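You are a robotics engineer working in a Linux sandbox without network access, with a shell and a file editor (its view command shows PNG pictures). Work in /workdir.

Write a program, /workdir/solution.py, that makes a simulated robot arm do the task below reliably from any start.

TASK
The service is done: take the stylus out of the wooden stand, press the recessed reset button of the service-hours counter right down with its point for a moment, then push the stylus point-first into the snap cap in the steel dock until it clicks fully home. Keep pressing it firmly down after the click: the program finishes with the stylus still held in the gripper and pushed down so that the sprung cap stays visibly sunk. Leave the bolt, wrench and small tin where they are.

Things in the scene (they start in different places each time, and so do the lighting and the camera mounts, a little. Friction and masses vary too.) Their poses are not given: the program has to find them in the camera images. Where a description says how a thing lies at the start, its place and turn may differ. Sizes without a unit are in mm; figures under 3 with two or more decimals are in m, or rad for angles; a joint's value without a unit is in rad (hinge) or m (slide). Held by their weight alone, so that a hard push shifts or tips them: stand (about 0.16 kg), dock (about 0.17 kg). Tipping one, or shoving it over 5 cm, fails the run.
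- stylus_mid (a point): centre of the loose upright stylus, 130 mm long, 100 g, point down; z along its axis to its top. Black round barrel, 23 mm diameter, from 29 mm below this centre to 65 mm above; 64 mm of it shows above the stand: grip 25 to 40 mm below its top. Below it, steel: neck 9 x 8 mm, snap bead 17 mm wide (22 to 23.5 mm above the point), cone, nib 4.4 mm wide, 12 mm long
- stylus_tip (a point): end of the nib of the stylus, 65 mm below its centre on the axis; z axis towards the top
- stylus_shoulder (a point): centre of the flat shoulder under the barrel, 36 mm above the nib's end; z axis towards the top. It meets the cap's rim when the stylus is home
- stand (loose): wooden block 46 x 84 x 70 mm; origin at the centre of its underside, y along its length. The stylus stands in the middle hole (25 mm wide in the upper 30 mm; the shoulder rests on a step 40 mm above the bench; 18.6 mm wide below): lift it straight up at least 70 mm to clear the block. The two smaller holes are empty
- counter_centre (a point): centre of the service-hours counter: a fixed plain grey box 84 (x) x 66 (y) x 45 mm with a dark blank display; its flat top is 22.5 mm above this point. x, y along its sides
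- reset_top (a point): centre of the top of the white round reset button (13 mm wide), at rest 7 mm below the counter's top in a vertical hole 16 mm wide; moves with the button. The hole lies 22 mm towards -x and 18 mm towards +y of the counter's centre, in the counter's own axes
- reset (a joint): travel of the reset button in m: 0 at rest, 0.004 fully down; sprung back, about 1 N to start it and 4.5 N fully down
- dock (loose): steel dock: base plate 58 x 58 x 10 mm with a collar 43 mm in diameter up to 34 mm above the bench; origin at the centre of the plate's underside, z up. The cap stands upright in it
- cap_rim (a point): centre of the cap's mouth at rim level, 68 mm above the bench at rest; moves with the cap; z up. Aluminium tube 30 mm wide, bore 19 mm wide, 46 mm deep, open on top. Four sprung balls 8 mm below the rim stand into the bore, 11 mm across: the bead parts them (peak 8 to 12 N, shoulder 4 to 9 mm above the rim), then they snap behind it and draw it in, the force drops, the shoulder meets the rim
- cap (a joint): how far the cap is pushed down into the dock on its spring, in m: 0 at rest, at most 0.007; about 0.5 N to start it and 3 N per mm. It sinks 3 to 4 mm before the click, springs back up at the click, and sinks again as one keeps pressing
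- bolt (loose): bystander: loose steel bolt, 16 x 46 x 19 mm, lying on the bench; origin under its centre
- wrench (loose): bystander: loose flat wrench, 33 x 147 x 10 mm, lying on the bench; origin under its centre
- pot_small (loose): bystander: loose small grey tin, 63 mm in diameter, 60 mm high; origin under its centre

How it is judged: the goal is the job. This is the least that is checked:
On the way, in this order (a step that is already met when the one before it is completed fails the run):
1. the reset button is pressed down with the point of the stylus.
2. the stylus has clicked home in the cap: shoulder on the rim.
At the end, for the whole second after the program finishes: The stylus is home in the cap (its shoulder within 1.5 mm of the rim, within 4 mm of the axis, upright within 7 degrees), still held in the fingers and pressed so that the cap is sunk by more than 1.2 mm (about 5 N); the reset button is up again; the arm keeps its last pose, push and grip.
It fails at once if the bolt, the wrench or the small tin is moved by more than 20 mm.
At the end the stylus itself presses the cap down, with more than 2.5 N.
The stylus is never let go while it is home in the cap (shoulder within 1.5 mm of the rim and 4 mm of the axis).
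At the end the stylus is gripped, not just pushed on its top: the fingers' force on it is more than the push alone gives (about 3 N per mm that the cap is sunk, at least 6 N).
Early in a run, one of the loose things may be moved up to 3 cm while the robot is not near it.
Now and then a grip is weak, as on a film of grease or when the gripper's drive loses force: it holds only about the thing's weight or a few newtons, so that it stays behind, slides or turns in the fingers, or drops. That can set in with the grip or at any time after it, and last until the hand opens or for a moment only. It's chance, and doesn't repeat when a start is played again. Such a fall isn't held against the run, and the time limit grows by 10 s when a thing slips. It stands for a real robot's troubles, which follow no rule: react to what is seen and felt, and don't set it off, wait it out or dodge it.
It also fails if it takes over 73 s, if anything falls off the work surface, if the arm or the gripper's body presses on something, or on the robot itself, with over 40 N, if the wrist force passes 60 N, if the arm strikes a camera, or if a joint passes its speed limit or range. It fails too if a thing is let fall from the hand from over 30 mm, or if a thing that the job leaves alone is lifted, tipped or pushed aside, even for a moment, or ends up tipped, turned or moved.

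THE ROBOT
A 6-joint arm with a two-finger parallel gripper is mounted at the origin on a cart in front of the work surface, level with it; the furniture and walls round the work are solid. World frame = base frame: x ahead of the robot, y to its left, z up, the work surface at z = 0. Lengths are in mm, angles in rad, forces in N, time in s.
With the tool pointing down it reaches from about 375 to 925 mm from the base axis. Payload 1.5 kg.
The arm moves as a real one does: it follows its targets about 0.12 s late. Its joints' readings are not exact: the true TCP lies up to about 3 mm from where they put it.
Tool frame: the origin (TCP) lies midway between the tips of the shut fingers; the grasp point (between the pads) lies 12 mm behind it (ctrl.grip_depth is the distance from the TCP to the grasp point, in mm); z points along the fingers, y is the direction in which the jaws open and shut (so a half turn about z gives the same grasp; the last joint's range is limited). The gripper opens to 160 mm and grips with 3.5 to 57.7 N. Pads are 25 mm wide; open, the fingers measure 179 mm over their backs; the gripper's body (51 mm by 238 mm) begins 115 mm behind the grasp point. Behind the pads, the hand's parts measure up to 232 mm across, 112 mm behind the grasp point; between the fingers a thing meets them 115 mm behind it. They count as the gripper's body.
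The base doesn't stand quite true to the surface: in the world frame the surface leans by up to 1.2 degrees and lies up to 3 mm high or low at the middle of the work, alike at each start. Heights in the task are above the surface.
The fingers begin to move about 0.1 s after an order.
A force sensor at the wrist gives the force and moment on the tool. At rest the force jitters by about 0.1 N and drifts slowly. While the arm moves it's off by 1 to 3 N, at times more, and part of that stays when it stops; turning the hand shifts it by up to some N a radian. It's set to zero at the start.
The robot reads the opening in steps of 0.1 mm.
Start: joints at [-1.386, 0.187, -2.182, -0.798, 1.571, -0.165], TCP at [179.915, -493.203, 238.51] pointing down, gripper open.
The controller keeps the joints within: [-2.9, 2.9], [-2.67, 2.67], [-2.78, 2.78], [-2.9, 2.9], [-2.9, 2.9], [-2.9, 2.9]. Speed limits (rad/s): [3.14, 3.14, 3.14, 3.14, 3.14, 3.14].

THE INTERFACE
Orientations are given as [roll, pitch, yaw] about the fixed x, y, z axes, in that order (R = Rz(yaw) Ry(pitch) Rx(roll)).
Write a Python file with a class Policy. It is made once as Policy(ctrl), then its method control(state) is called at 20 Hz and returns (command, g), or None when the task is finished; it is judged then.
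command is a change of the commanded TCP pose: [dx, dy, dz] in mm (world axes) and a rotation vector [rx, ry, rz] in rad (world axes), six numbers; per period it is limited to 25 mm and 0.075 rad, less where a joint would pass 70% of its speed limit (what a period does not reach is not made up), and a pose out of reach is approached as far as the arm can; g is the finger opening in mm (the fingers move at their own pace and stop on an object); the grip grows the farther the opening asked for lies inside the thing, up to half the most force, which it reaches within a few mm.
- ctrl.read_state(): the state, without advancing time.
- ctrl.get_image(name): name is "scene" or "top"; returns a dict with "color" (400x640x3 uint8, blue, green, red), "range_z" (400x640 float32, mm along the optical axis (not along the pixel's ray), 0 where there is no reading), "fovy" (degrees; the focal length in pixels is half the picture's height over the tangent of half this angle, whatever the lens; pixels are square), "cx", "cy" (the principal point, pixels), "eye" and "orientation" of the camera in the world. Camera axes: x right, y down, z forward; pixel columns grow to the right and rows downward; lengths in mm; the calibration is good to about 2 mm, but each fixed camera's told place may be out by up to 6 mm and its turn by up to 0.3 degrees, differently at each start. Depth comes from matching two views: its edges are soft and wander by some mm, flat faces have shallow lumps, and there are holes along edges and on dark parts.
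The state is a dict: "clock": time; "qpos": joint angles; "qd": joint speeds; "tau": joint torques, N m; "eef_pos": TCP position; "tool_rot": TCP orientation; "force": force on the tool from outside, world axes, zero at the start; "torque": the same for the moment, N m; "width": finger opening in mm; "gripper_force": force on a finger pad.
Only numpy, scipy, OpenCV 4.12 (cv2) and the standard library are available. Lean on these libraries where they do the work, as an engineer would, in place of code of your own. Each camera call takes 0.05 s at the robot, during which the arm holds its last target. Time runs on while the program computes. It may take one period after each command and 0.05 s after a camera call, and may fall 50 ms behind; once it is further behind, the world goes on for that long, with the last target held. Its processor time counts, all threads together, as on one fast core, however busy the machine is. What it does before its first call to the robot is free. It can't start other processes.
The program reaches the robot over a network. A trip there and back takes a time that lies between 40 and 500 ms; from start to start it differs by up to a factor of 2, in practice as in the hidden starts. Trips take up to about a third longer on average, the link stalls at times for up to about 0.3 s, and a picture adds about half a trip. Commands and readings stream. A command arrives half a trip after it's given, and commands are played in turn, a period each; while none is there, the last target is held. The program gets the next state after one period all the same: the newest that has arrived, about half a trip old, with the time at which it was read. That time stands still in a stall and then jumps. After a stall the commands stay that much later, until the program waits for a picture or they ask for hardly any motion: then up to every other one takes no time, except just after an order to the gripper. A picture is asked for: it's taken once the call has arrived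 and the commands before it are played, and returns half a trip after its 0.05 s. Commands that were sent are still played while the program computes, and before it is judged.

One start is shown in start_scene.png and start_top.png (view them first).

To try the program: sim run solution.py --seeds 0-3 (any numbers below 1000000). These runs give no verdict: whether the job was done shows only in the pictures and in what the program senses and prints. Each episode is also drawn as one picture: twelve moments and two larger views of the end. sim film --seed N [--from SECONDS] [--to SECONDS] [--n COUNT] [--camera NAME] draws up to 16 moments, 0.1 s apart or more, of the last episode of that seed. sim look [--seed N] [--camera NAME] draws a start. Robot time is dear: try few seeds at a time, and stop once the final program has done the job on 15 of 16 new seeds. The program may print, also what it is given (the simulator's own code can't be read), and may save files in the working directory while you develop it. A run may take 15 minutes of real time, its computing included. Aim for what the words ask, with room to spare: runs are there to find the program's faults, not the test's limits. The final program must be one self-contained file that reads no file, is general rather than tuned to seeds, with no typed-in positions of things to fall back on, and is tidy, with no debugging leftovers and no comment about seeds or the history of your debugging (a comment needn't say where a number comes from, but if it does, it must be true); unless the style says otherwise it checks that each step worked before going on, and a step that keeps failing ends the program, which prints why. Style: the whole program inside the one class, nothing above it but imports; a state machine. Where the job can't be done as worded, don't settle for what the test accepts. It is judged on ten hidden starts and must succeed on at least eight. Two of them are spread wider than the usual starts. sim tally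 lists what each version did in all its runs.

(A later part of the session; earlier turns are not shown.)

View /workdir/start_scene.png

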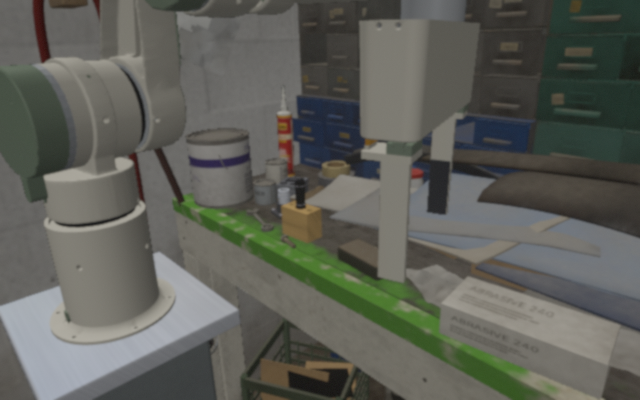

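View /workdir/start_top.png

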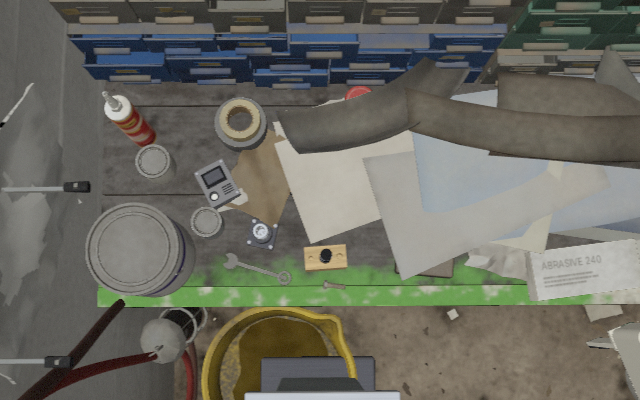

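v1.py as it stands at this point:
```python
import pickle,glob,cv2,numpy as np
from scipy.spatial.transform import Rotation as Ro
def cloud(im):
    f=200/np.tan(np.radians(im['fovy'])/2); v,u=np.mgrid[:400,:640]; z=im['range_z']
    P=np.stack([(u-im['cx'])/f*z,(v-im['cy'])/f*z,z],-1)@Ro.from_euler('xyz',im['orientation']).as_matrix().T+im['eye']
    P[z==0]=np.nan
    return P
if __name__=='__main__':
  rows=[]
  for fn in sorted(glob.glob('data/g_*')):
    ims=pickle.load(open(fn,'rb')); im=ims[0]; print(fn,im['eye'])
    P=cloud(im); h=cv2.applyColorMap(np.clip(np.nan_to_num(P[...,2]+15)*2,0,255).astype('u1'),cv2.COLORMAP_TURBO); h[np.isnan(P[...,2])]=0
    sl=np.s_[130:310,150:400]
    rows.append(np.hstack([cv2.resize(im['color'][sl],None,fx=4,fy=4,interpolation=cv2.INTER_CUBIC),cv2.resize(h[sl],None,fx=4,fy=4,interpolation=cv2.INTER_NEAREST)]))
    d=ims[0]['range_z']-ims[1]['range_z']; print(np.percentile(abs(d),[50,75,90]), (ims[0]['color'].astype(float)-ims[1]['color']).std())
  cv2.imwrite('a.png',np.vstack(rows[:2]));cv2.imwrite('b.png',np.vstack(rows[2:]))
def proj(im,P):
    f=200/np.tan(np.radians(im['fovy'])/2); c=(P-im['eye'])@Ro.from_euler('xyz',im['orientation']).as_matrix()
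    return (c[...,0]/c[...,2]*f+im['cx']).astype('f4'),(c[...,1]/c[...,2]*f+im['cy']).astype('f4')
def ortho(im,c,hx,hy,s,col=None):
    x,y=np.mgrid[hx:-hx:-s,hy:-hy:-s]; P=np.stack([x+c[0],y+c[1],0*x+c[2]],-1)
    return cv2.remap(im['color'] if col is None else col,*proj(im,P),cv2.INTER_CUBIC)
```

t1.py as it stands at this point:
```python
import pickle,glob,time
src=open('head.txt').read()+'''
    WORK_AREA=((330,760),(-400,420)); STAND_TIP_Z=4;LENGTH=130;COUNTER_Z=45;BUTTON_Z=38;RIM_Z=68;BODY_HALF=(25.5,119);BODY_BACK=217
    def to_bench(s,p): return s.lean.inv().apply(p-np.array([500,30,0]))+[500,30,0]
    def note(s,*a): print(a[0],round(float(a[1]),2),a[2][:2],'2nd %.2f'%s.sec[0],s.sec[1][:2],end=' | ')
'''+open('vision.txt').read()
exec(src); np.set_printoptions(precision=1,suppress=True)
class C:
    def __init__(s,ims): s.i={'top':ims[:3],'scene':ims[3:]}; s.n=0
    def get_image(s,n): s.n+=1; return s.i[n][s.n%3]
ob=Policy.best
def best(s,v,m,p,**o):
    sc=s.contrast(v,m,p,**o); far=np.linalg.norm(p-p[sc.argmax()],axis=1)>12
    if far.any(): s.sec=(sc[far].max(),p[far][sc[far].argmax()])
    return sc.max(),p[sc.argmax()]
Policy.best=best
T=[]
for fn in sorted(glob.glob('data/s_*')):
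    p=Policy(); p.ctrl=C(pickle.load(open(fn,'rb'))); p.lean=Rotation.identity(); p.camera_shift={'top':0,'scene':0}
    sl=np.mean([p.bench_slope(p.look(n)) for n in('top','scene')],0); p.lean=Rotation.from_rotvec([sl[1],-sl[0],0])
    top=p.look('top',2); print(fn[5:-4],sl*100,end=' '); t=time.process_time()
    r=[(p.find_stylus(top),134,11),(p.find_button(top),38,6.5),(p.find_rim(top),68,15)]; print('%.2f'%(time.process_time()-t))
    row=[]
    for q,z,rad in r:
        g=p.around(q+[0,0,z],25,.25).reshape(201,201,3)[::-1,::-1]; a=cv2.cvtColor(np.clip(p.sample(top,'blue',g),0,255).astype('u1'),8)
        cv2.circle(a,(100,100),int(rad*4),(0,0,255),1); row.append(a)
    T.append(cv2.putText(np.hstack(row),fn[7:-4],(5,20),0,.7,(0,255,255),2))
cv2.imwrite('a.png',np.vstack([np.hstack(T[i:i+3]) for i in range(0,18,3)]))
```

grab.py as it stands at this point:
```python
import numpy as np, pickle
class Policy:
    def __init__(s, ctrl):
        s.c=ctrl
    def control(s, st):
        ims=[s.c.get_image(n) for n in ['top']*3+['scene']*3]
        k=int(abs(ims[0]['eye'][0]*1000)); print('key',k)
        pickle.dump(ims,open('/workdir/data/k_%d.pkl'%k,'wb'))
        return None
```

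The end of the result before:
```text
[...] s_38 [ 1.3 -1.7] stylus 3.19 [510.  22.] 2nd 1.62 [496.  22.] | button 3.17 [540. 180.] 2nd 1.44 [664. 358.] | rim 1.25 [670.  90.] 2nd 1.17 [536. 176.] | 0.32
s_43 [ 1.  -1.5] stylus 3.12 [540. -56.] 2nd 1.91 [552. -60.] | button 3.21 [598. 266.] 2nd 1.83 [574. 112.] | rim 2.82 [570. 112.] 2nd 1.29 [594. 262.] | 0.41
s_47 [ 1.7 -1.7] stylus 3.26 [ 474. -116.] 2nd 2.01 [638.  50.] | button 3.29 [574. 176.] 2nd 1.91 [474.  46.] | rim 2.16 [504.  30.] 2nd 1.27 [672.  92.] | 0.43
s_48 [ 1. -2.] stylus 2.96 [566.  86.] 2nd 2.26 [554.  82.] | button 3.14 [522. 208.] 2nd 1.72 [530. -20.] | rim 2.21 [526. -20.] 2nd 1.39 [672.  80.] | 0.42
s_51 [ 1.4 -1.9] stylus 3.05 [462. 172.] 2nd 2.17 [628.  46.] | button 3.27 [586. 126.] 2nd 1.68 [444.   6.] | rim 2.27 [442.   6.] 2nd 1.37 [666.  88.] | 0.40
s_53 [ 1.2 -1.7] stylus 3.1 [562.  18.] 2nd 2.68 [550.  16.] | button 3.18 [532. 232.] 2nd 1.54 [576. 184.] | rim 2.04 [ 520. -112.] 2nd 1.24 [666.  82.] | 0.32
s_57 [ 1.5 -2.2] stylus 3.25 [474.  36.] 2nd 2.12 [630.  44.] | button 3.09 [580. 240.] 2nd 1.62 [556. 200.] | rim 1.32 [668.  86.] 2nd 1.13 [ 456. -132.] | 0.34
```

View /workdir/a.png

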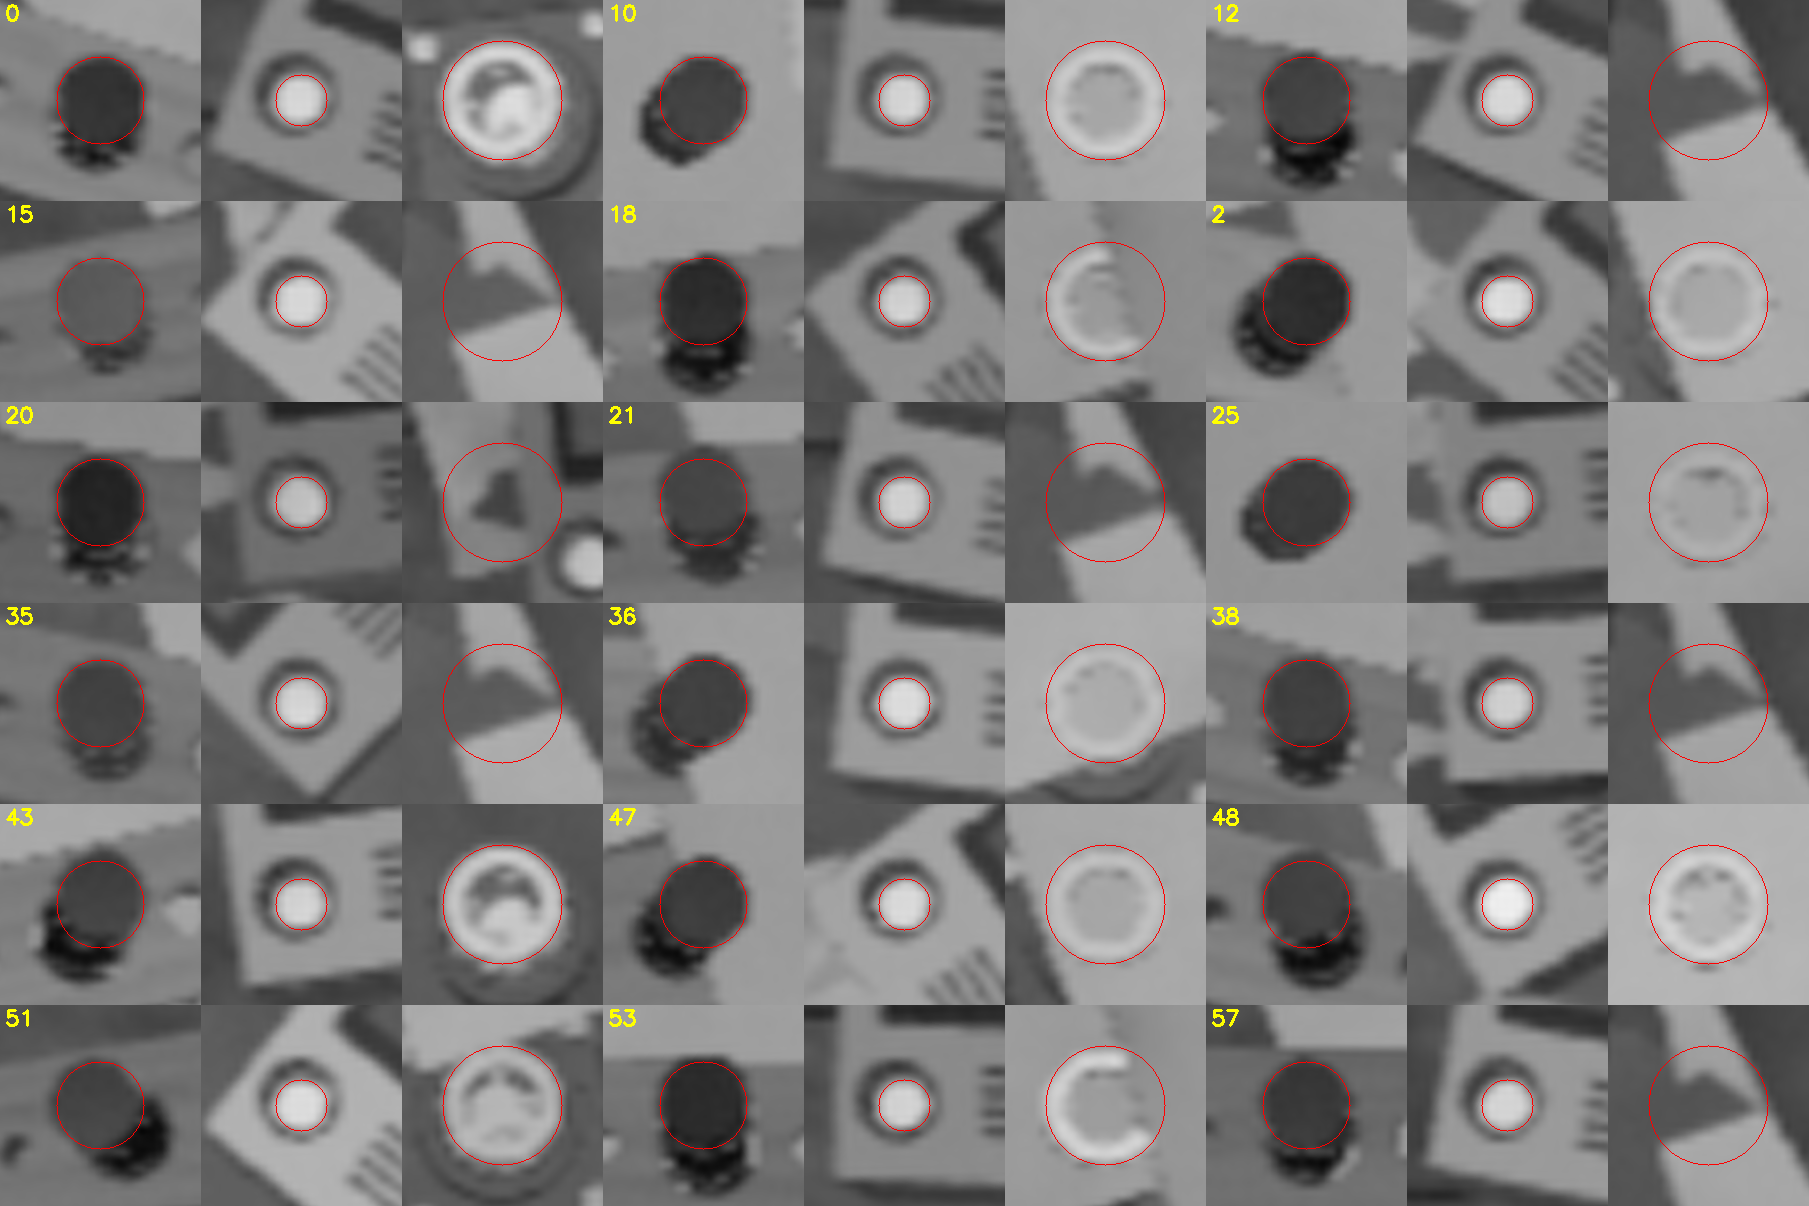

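```bash
cd /workdir; python3 - <<'E'
s=open('vision.txt').read()
a=s.index('    def contrast('); b=s.index('    def places_of_height')
s=s[:a]+'''    def steps(self, view, model, places, layer="grey", hidden=None):
        """Brightness step of each pair (columns) with the model at each place (rows).

        Pairs that lie more than `hidden` mm behind the seen surface count as no step.
        """
        steps = []
        for chunk in np.array_split(places, len(places) // 2000 + 1):
            bright, dark = (chunk[:, None] + model[:, k] for k in (0, 1))
            step = self.sample(view, layer, bright) - self.sample(view, layer, dark)
            if hidden is not None:
                step[self.gap(view, (bright + dark) / 2) < -hidden] = 0
            steps.append(step / self.FAINT_EDGE)
        return np.concatenate(steps)

    def detect(self, view, rings, places, **options):
        """The highest share of spokes that show all the rings' edges, and its place."""
        if len(places) == 0:
            return 0.0, None
        steps = np.min([self.steps(view, ring, places, **options) for ring in rings], axis=0)
        scores = (np.maximum(steps, 0) / (np.abs(steps) + 0.5)).mean(axis=1)
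        return scores.max(), places[scores.argmax()]

    def contrast(self, view, model, places, **options):
        """The model's mean edge contrast at each place, compressed so that no one edge rules."""
        return np.arcsinh(self.steps(view, model, places, **options)).mean(axis=1)

    def best(self, view, model, places, **options):
        """The highest contrast among the places, and its place."""
        scores = self.contrast(view, model, places, **options)
        return scores.max(), places[scores.argmax()]

    def refine(self, view, model, place, reach=3, **options):
        _, place = self.best(view, model, self.around(place, reach, 0.75), **options)
        return self.best(view, model, self.around(place, 0.75, 0.15), **options)[1]

'''+s[b:]
s=s.replace('self.best(top, self.ring(16, 7, z), places)','self.detect(top, [self.ring(16, 7, z)], places)').replace('score < 1.5','score < 0.7').replace('far_side), place)','far_side), place, reach=9)')
s=s.replace('''model = np.r_[self.ring(3, 8.7, self.COUNTER_Z - 2), self.ring(12.7, 8.7, self.COUNTER_Z)]
        score, place = self.best(top, model,''','''rings = [self.ring(3, 8.7, self.COUNTER_Z - 2), self.ring(12.7, 8.7, self.COUNTER_Z),
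                 self.ring(3, 12.7, self.COUNTER_Z - 2)]
        score, place = self.detect(top, rings,''').replace('score < 1.8','score < 0.5')
s=s.replace('''model = np.r_[self.ring(12.3, 17.5, self.RIM_Z), self.ring(12.3, 7.5, self.RIM_Z)]
        score, place = self.best(top, model,''','''rings = [self.ring(12.3, 17, self.RIM_Z), self.ring(12.3, 7.8, self.RIM_Z)]
        score, place = self.detect(top, rings,''')
open('vision.txt','w').write(s)
t=open('t1.py').read()
a=t.index('ob=Policy.best'); b=t.index('T=[]')
t=t[:a]+'''ob=Policy.detect
def det(s,v,m,p,**o):
    r=ob(s,v,m,p,**o); s.sec=ob(s,v,m,p[np.linalg.norm(p-r[1],axis=1)>20],**o); return r
Policy.detect=det
'''+t[b:]
open('t1.py','w').write(t)
E
OPENBLAS_NUM_THREADS=1 python3 t1.py
cat > motion0.txt <<'E'
    WORK_AREA=((330,760),(-400,420)); STAND_TIP_Z=4;LENGTH=130;COUNTER_Z=45;BUTTON_Z=38;RIM_Z=68;BODY_HALF=(25.5,119);BODY_BACK=217;FAINT_EDGE=6
    def __init__(s,ctrl):
        s.ctrl=ctrl; s.lean=Rotation.identity(); s.camera_shift={'top':np.zeros(3),'scene':np.zeros(3)}; s.gen=s.run(); s.g=70; s.log=[]; s.ims=[]; s.tag=''
        s.F=Rotation.from_euler('x',np.pi); gi=ctrl.get_image
        class C:
            def get_image(_,n):
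                im=gi(n); s.ims.append((s.tag,n,ctrl.read_state(),im)); return im
        s.ctrl=C(); np.set_printoptions(precision=2,suppress=True)
    def to_bench(s,p): return s.lean.inv().apply(p-np.array([500,30,0]))+[500,30,0]
    def note(s,*a): print(s.st['clock'],*a)
    def control(s,st):
        s.st=st; s.tcp=s.to_bench(st['eef_pos']); s.hand=s.lean.inv()*Rotation.from_euler('xyz',st['tool_rot'])*s.F
        if not s.log: s.sync()
        s.log.append((s.tag,s.p.copy(),s.tcp,st))
        r=next(s.gen,None)
        if r is None:
            import pickle; k=int(abs(s.ims[0][3]['eye'][0]*1000)); print('key',k); pickle.dump((s.log,s.ims),open('/workdir/data/k_%d.pkl'%k,'wb'))
        return r
    def sync(s): s.p=s.tcp.copy(); s.R=s.hand
    def step(s,d=np.zeros(3),r=np.zeros(3)):
        s.p=s.p+d; s.R=Rotation.from_rotvec(r)*s.R; return np.r_[s.lean.apply(d),s.lean.apply(r)],s.g
    def wait(s,n):
        for i in range(n): yield s.step()
    def go(s,p,yaw=0,v=12,hold=12):
        d=np.array(p)-s.p; r=(Rotation.from_euler('z',yaw)*s.R.inv()).as_rotvec()
        n=int(max(np.linalg.norm(d)/v,np.linalg.norm(r)/.035))+8
        for k in np.diff((1-np.cos(np.linspace(0,np.pi,n+1)))/2): yield s.step(d*k,r*k)
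        yield from s.wait(hold)
    def push(s,zmin,F,v):
        f0=np.mean([l[3]['force'] for l in s.log[-5:]],0); n=0
        while s.p[2]>zmin and n<15:
            f=(s.st['force']-f0)[2]
            if f>F or n: n+=1; yield s.step()
            else: yield s.step(np.array([0,0,-(v if f<2 else 3)*.05]))
    def run(s):
        Z=np.array([0,0,1.]); s.tag='survey'
        yield from s.go([310,-350,330],-.7)
        sl=np.mean([s.bench_slope(s.look(n,2)) for n in('top','scene')],0); s.lean=Rotation.from_rotvec([sl[1],-sl[0],0])
        top=s.look('top',2); a=s.find_stylus(top); b=s.find_button(top); c=s.find_rim(top)
        yield from s.wait(2); s.sync()
        s.tag='hover'; yield from s.go(a+Z*200,hold=0); yield from s.go(a+Z*160)
        e=s.find_hand(s.look('top')); s.look('scene',2); s.note('err',e,s.tcp-s.p,s.hand.as_rotvec())
        s.tag='down'; yield from s.go(a-e+Z*90,v=5)
        e=s.find_hand(s.look('top')); s.look('scene',2); s.note('err',e,s.tcp-s.p)
        yield from s.go(a-e+Z*90,v=5); a,b,c=a-e,b-e,c-e; s.note(a,b,c)
        s.tag='close'; s.g=32; yield from s.wait(12)
        for s.g in np.r_[32:20:-.75]: yield s.step()
        s.g=10; yield from s.wait(15)
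        s.tag='lift'; yield from s.go(a+Z*195,v=4); s.look('scene',2)
        s.tag='tob'; yield from s.go(b+Z*195); s.look('scene',2); s.note(s.find_hand(s.look('top')))
        yield from s.go(b+Z*(86+52),v=5); s.look('scene',2)
        s.tag='press'; yield from s.push(86+26,8,8)
        s.tag='toc'; yield from s.go(b+Z*195,v=5,hold=0); yield from s.go(c+Z*195); s.look('scene',2); s.note(s.find_hand(s.look('top')))
        yield from s.go(c+Z*(86+75),v=5); s.look('scene',2)
        s.tag='insert'; yield from s.push(86+20,15,12); s.look('scene',2)
E
cat head.txt motion0.txt vision.txt > ex2.py
cat > run.sh <<'E'
sim run $1 --seeds $2 | awk '/^seed/{s=$2;sub(":","",s)} /^ *key/{system("mv data/k_"$2".pkl data/r_"s".pkl");next} {print}'
E
bash run.sh ex2.py 0-2
```

```text
s_0 [ 1.1 -1.5] seed 0: ran (36.32 s, 0.73 s of it while the program computed)
  peaks (forces smoothed over 0.04 s; joint_speed as a share of its limit): {'wrist_N': 16.29, 'joint_speed': 0.22}
  printed:
    1.7917 stylus 0.9761958 [452.  18.   0.]
    1.7917 button 0.90967864 [564. 260.   0.]
    1.7917 rim 0.80901957 [486. 156.   0.]
    6.8333 hand 2.9998386 2
    6.8333 err [ 4.7  -0.55  0.  ] [ 0.35 -0.12  0.41] [-0. -0.  0.]
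    9.1833 hand 2.969931 2
    9.1833 err [ 4.85 -0.3   0.  ] [ 0.15 -0.15  0.13]
    10.8583 [450.15  18.     0.  ] [560.5  260.75   0.  ] [480.1  156.15   0.  ]
    17.8 hand 3.1983914 2
    17.8 [7.   0.15 0.  ]
    26.9167 hand 2.985886 2
    26.9167 [ 5.55 -0.4   0.  ]
seed 1: ran (36.19 s, 0.51 s of it while the program computed)
  peaks (forces smoothed over 0.04 s; joint_speed as a share of its limit): {'wrist_N': 15.52, 'joint_speed': 0.22}
  printed:
    1.8083 stylus 0.97607374 [440. -22.   0.]
    1.8083 button 0.92710906 [542. 196.   0.]
    1.8083 rim 0.7402404 [480. 110.   0.]
    6.4417 hand 2.9921353 2
    6.4417 err [-3.15  5.45  0.  ] [ 0.32 -0.17  0.42] [-0. -0. -0.]
    8.65 hand 2.9057322 3
    8.65 err [-3.    5.55  0.  ] [ 0.13 -0.13  0.14]
    10.225 [447.05 -28.45   0.  ] [545.75 191.5    0.  ] [483.45 103.55   0.  ]
    17.0333 hand 3.2375968 2
    17.0333 [-2.15  5.55  0.  ]
    26.0417 hand 2.974674 2
    26.0417 [-3.    5.45  0.  ]
seed 2: ran (36.3 s, 0.3 s of it while the program computed)
  peaks (forces smoothed over 0.04 s; joint_speed as a share of its limit): {'wrist_N': 17.28, 'joint_speed': 0.19}
  printed:
    1.8 stylus 0.96875286 [ 466. -116.    0.]
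    1.8 button 0.9297166 [554. 142.   0.]
    1.8 rim 0.87153584 [502.  32.   0.]
    6.0417 hand 2.6266675 3
    6.0417 err [ 4.85 -0.85  0.  ] [0.39 0.01 0.34] [-0. -0.  0.]
    8.25 hand 2.5761278 3
    8.25 err [ 5.15 -0.7   0.  ] [0.16 0.01 0.01]
    9.775 [ 464.15 -117.85    0.  ] [549.75 143.6    0.  ] [496.25  32.85   0.  ]
    16.6917 hand 3.0755796 3
    16.6917 [6.55 1.   0.  ]
    26.0083 hand 2.8649783 3
    26.0083 [5.45 0.   0.  ]
seed 0 drawn, picture: /workdir/pics/film_26_0.png
seed 1 drawn, picture: /workdir/pics/film_26_1.png
seed 2 drawn, picture: /workdir/pics/film_26_2.png
3 run
Traceback (most recent call last):
  File "/workdir/t1.py", line 20, in <module>
    r=[(p.find_stylus(top),134,11),(p.find_button(top),38,6.5),(p.find_rim(top),68,15)]; print('%.2f'%(time.process_time()-t))
        ~~~~~~~~~~~~~^^^^^
  File "<string>", line 143, in find_stylus
  File "/workdir/t1.py", line 13, in det
    r=ob(s,v,m,p,**o); s.sec=ob(s,v,m,p[np.linalg.norm(p-r[1],axis=1)>20],**o); return r
  File "<string>", line 97, in detect
  File "<string>", line 90, in steps
AttributeError: 'Policy' object has no attribute 'FAINT_EDGE'
```

```bash
cd /workdir; sed -i 's/BODY_BACK=217/BODY_BACK=217;FAINT_EDGE=6/; s/s.sec\[1\]\[:2\]/s.sec[1]/' t1.py; OPENBLAS_NUM_THREADS=1 python3 t1.py
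cat > pl.py <<'E'
import pickle,sys,cv2,numpy as np
tags=sys.argv[1].split(','); rows=[]
for sd in sys.argv[2:]:
    log,_=pickle.load(open('data/r_%s.pkl'%sd,'rb'))[:2]; row=[]
    for tg in tags:
        L=[l for l in log if l[0] in tg.split('+')]; W=1900//len(tags); I=np.full((460,W,3),255,'u1')
        if L:
            t=np.array([l[3]['clock'] for l in L]); X=(t-t[0])/(t[-1]-t[0]+1e-6)*(W-10); F=np.array([l[3]['force'] for l in L]); z=np.array([l[2][2] for l in L]); zc=np.array([l[1][2] for l in L])
            for k in range(-4,20,2): cv2.line(I,(0,380-k*20),(W,380-k*20),(225,)*3); cv2.putText(I,str(k),(0,380-k*20),0,.4,0)
            for y,c in [(F[:,0],(0,0,255)),(F[:,1],(0,160,0)),(F[:,2],(255,0,0)),((z-z.min())/3,(0,0,0)),((zc-z.min())/3,(150,150,150)),(np.array([l[3]['gripper_force'] for l in L])/2,(255,0,255))]:
                cv2.polylines(I,[np.c_[X,380-y*20].astype('i4')],False,c,1,16)
            cv2.putText(I,'%s %s %.1f-%.1f zmin %.1f w %.1f'%(sd,tg,t[0],t[-1],z.min(),L[-1][3]['width']),(30,15),0,.5,0)
        row.append(I)
    rows.append(np.hstack(row))
cv2.imwrite('b.png',np.vstack(rows))
E
python3 pl.py close+lift+tob,press,insert 0 1 2
```

View /workdir/b.png

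View /workdir/pics/film_26_0.png

```text
s_0 [ 1.1 -1.5] stylus 0.98 [452.  18.] 2nd 0.78 [634.  46.   0.] | button 0.91 [566. 260.] 2nd 0.51 [486. 156.   0.] | rim 0.8 [486. 156.] 2nd 0.43 [344. 324.   0.] | 0.82
s_10 [ 1.3 -1.6] stylus 0.97 [ 500. -168.] 2nd 0.81 [626.  44.   0.] | button 0.93 [532. 232.] 2nd 0.43 [512. 188.   0.] | rim 0.9 [530.  32.] 2nd 0.42 [666.  88.   0.] | 0.89
s_12 [ 1.4 -1.8] stylus 0.93 [534.  28.] 2nd 0.57 [682. 344.   0.] | button 0.93 [514. 178.] 2nd 0.48 [482. 140.   0.] | rim 0.44 [340. 384.] 2nd 0.42 [666.  88.   0.] | 0.81
s_15 [ 1.5 -1.9] stylus 0.95 [420.  36.] 2nd 0.76 [628.  36.   0.] | button 0.93 [520. 202.] 2nd 0.44 [ 370. -180.    0.] | rim 0.4 [478. -50.] 2nd 0.39 [340. 390.   0.] | 0.90
s_18 [ 1.4 -1.6] stylus 0.94 [540.  22.] 2nd 0.84 [628.  44.   0.] | button 0.92 [480. 150.] 2nd 0.42 [ 410. -134.    0.] | rim 0.61 [ 520. -104.] 2nd 0.41 [666.  90.   0.] | 0.89
s_2 [ 1.3 -1.4] stylus 0.97 [ 466. -116.] 2nd 0.74 [636.  50.   0.] | button 0.93 [554. 142.] 2nd 0.49 [456.   6.   0.] | rim 0.83 [488.  22.] 2nd 0.42 [478. 154.   0.] | 0.84
s_20 [ 1.2 -2. ] stylus 0.97 [512.  26.] 2nd 0.55 [694.  82.   0.] | button 0.82 [522. 174.] 2nd 0.54 [ 440. -138.    0.] | rim 0.43 [664. 348.] 2nd 0.43 [534. 194.   0.] | 0.78
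s_21 [ 1.4 -1.3] stylus 0.91 [556.  70.] 2nd 0.69 [638.  54.   0.] | button 0.91 [550. 262.] 2nd 0.42 [528. 236.   0.] | rim 0.59 [504. -50.] 2nd 0.42 [346. 328.   0.] | 0.82
s_25 [ 0.8 -2. ] stylus 0.97 [ 478. -164.] 2nd 0.75 [688.  80.   0.] | button 0.89 [528. 176.] 2nd 0.41 [518. 140.   0.] | rim 0.76 [496.  -6.] 2nd 0.41 [658.  82.   0.] | 0.88
s_35 [ 1.  -1.8] stylus 0.96 [468.  52.] 2nd 0.66 [692.  82.   0.] | button 0.94 [526. 136.] 2nd 0.49 [ 388. -138.    0.] | rim 0.4 [666.  86.] 2nd 0.37 [524. 138.   0.] | 0.86
s_36 [ 0.8 -1.7] stylus 0.95 [ 452. -136.] 2nd 0.72 [664. 350.   0.] | button 0.94 [492. 112.] 2nd 0.41 [532.  62.   0.] | rim 0.79 [472.  -8.] 2nd 0.42 [338. 376.   0.] | 0.75
s_38 [ 1.3 -1.7] stylus 0.96 [510.  22.] 2nd 0.73 [628.  36.   0.] | button 0.94 [540. 180.] 2nd 0.51 [528. 134.   0.] | rim 0.39 [484. 190.] 2nd 0.38 [668.  88.   0.] | 0.85
s_43 [ 1.  -1.5] stylus 0.93 [540. -56.] 2nd 0.73 [624.  48.   0.] | button 0.93 [598. 266.] 2nd 0.44 [572. 112.   0.] | rim 0.85 [572. 112.] 2nd 0.39 [666.  90.   0.] | 0.85
s_47 [ 1.7 -1.7] stylus 0.96 [ 474. -116.] 2nd 0.76 [638.  50.   0.] | button 0.94 [574. 176.] 2nd 0.45 [560. 146.   0.] | rim 0.88 [504.  30.] 2nd 0.41 [528. 266.   0.] | 0.87
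s_48 [ 1. -2.] stylus 0.94 [566.  86.] 2nd 0.81 [632.  34.   0.] | button 0.91 [522. 208.] 2nd 0.49 [550. 192.   0.] | rim 0.88 [526. -20.] 2nd 0.42 [672.  80.   0.] | 0.90
s_51 [ 1.4 -1.9] stylus 0.94 [462. 172.] 2nd 0.79 [628.  46.   0.] | button 0.93 [586. 126.] 2nd 0.45 [548.  98.   0.] | rim 0.71 [442.   6.] 2nd 0.43 [426.  -8.   0.] | 0.94
s_53 [ 1.2 -1.7] stylus 0.93 [562.  18.] 2nd 0.84 [666. 348.   0.] | button 0.91 [532. 232.] 2nd 0.52 [570. -10.   0.] | rim 0.73 [ 520. -110.] 2nd 0.39 [468. 212.   0.] | 0.84
s_57 [ 1.5 -2.2] stylus 0.96 [474.  36.] 2nd 0.81 [628.  46.   0.] | button 0.93 [580. 240.] 2nd 0.49 [478.   6.   0.] | rim 0.41 [666.  86.] 2nd 0.40 [ 456. -134.    0.] | 0.89
```

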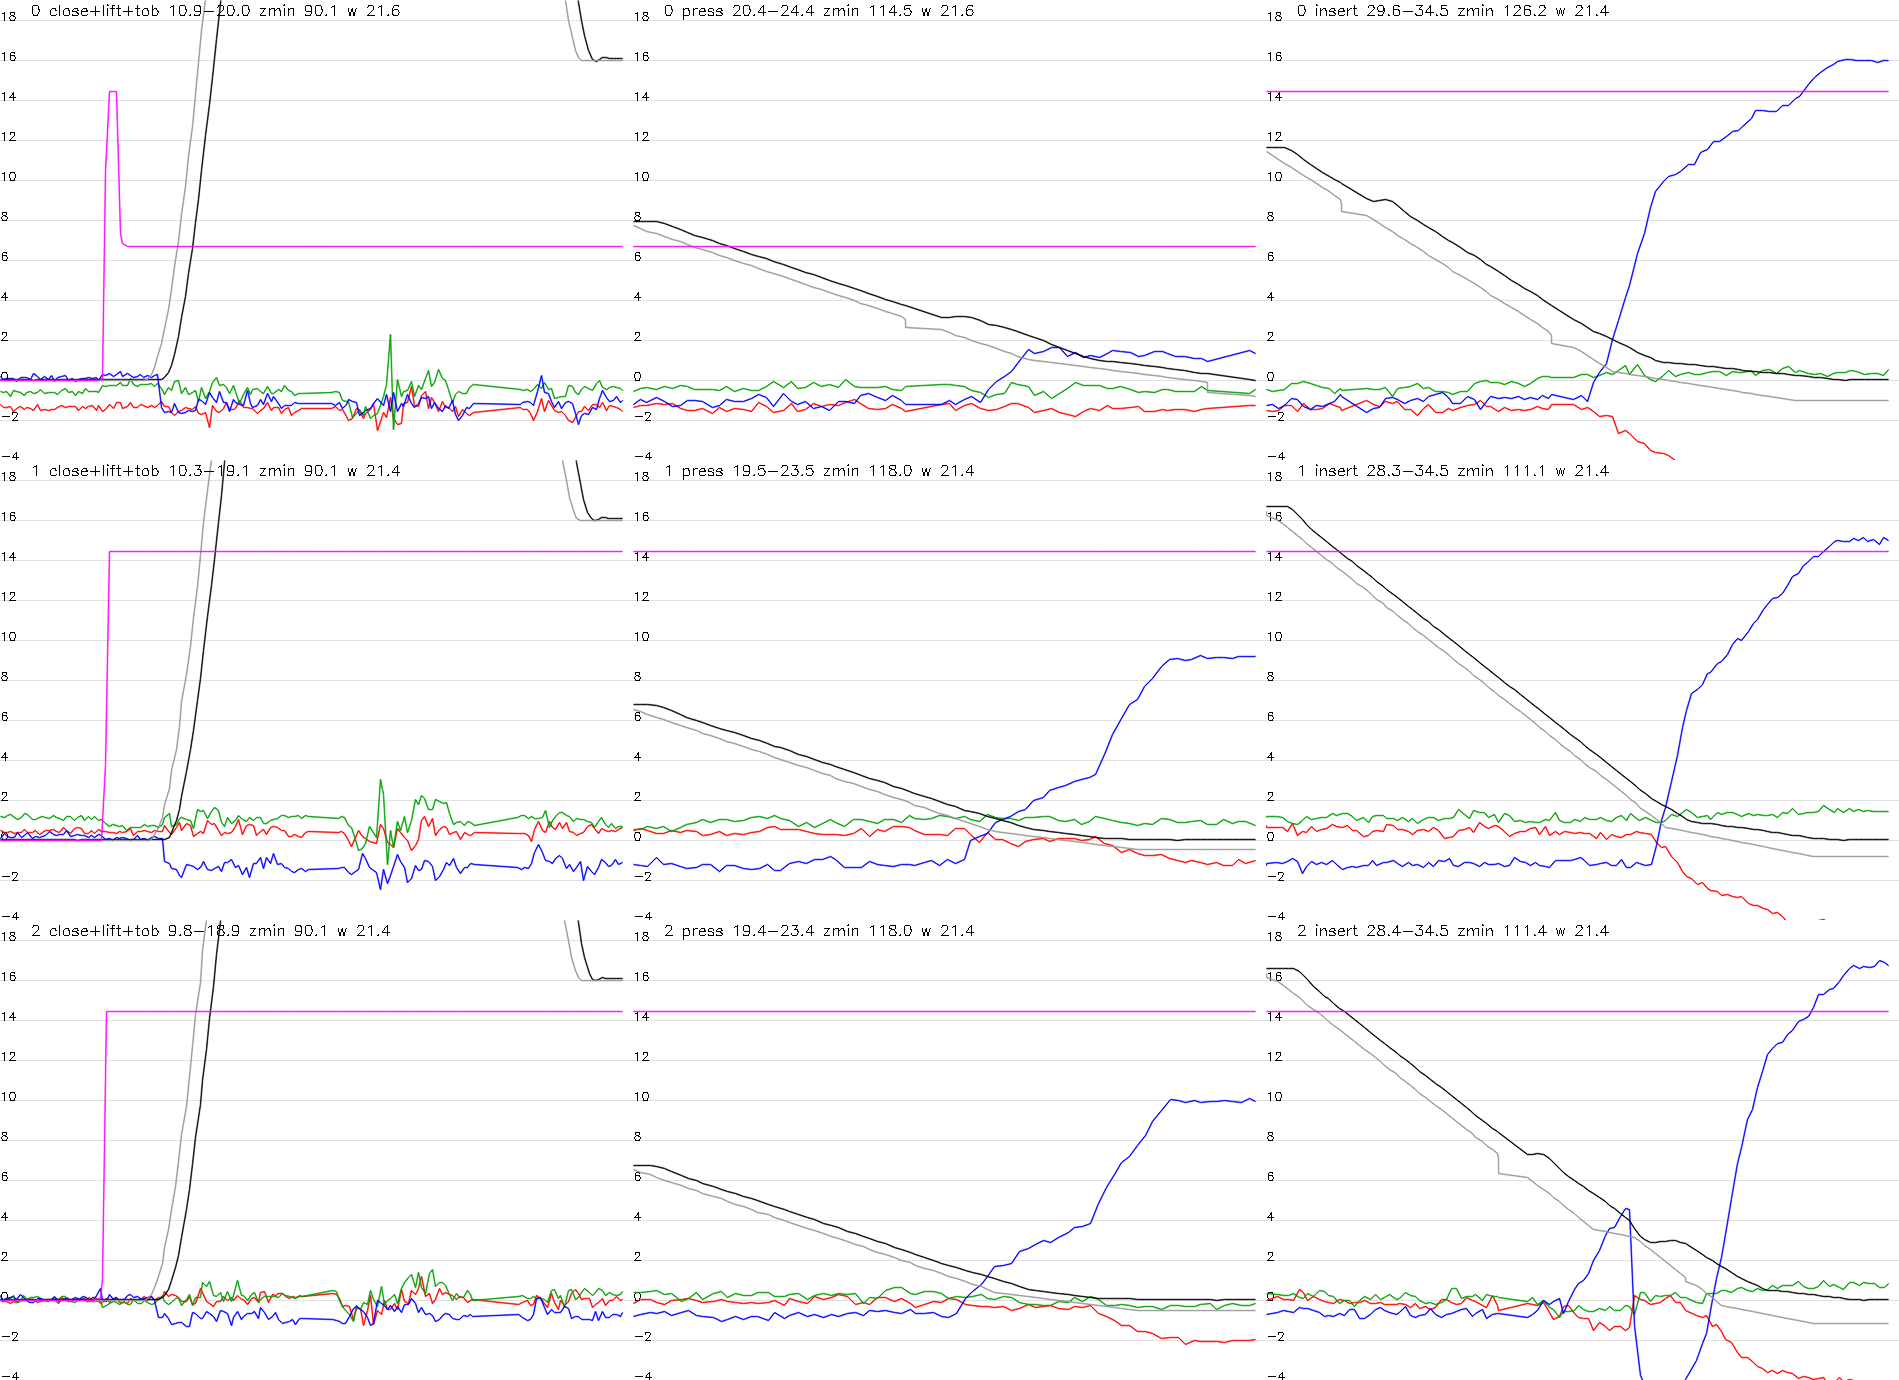

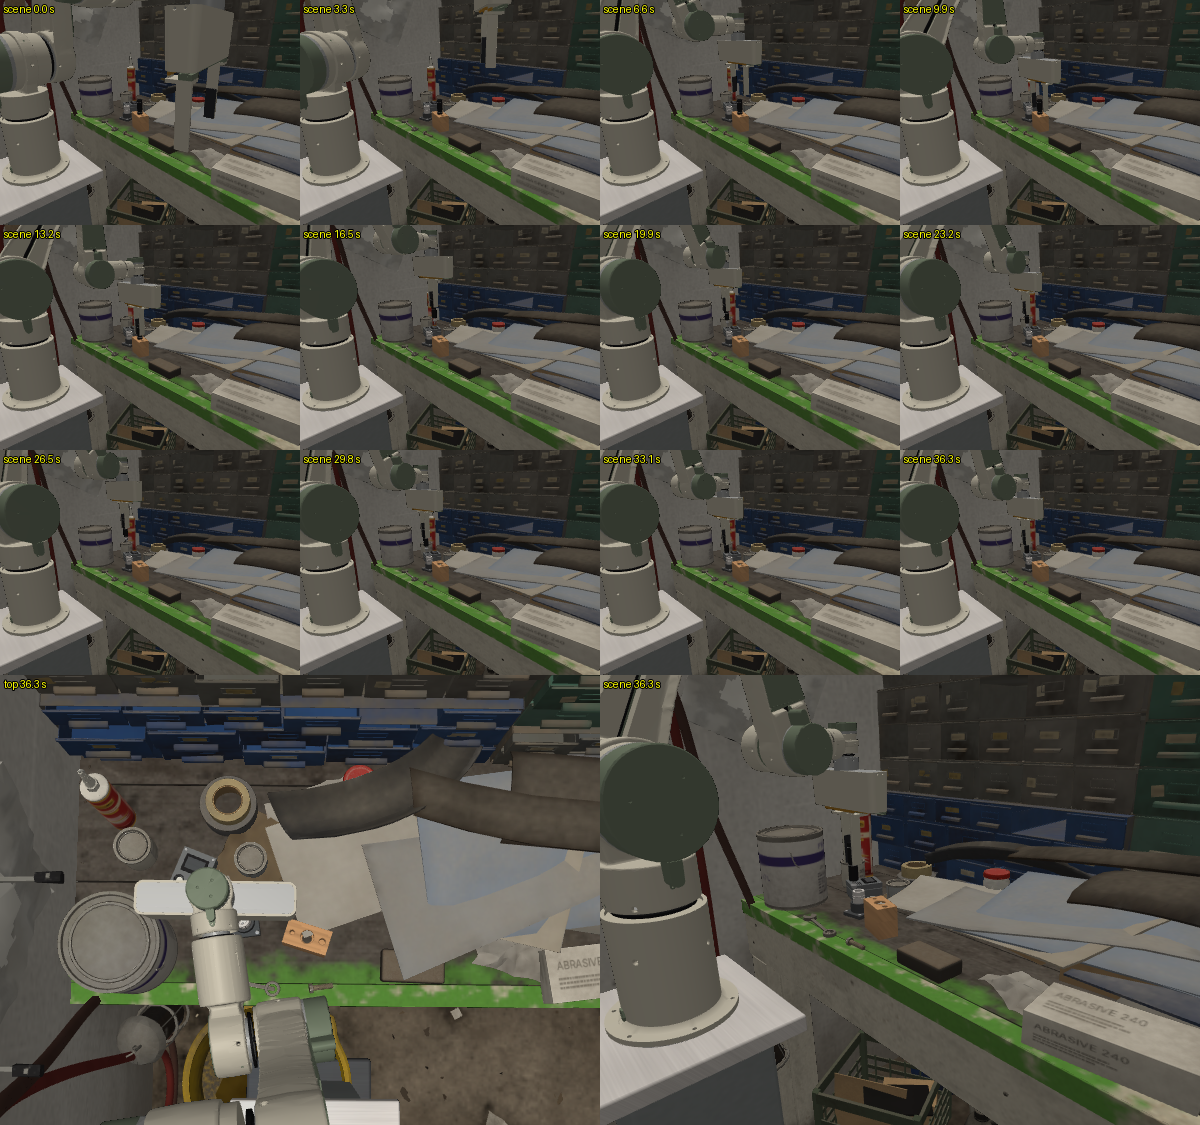

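```bash
cd /workdir; cat > zs.py <<'E'
from v1 import *
import sys
rows=[]
for sd in sys.argv[1:]:
    log,ims=pickle.load(open('data/r_%s.pkl'%sd,'rb'))[:2]; row=[]; last=None
    for tag,n,st,im in ims:
        if n!='scene' or st['eef_pos'][1]<-300: continue
        if last is not None and np.linalg.norm(st['eef_pos']-last)<1: continue
        last=st['eef_pos']; u,v=proj(im,last-[0,0,45])
        a=cv2.resize(cv2.getRectSubPix(im['color'],(46,90),(float(u),float(v))),None,fx=5,fy=5,interpolation=2); a=(255*(a/255.)**.7).astype('u1')
        row.append(cv2.putText(a,'%s %s %.0f'%(sd,tag,st['clock']),(3,15),0,.5,(0,255,255)))
    row=row[-8:]; rows.append(np.hstack(row+[row[0]*0]*(8-len(row))))
cv2.imwrite('a.png',np.vstack(rows))
E
python3 zs.py 0 1 2; python3 pl.py toc 0
```

View /workdir/a.png

View /workdir/b.png

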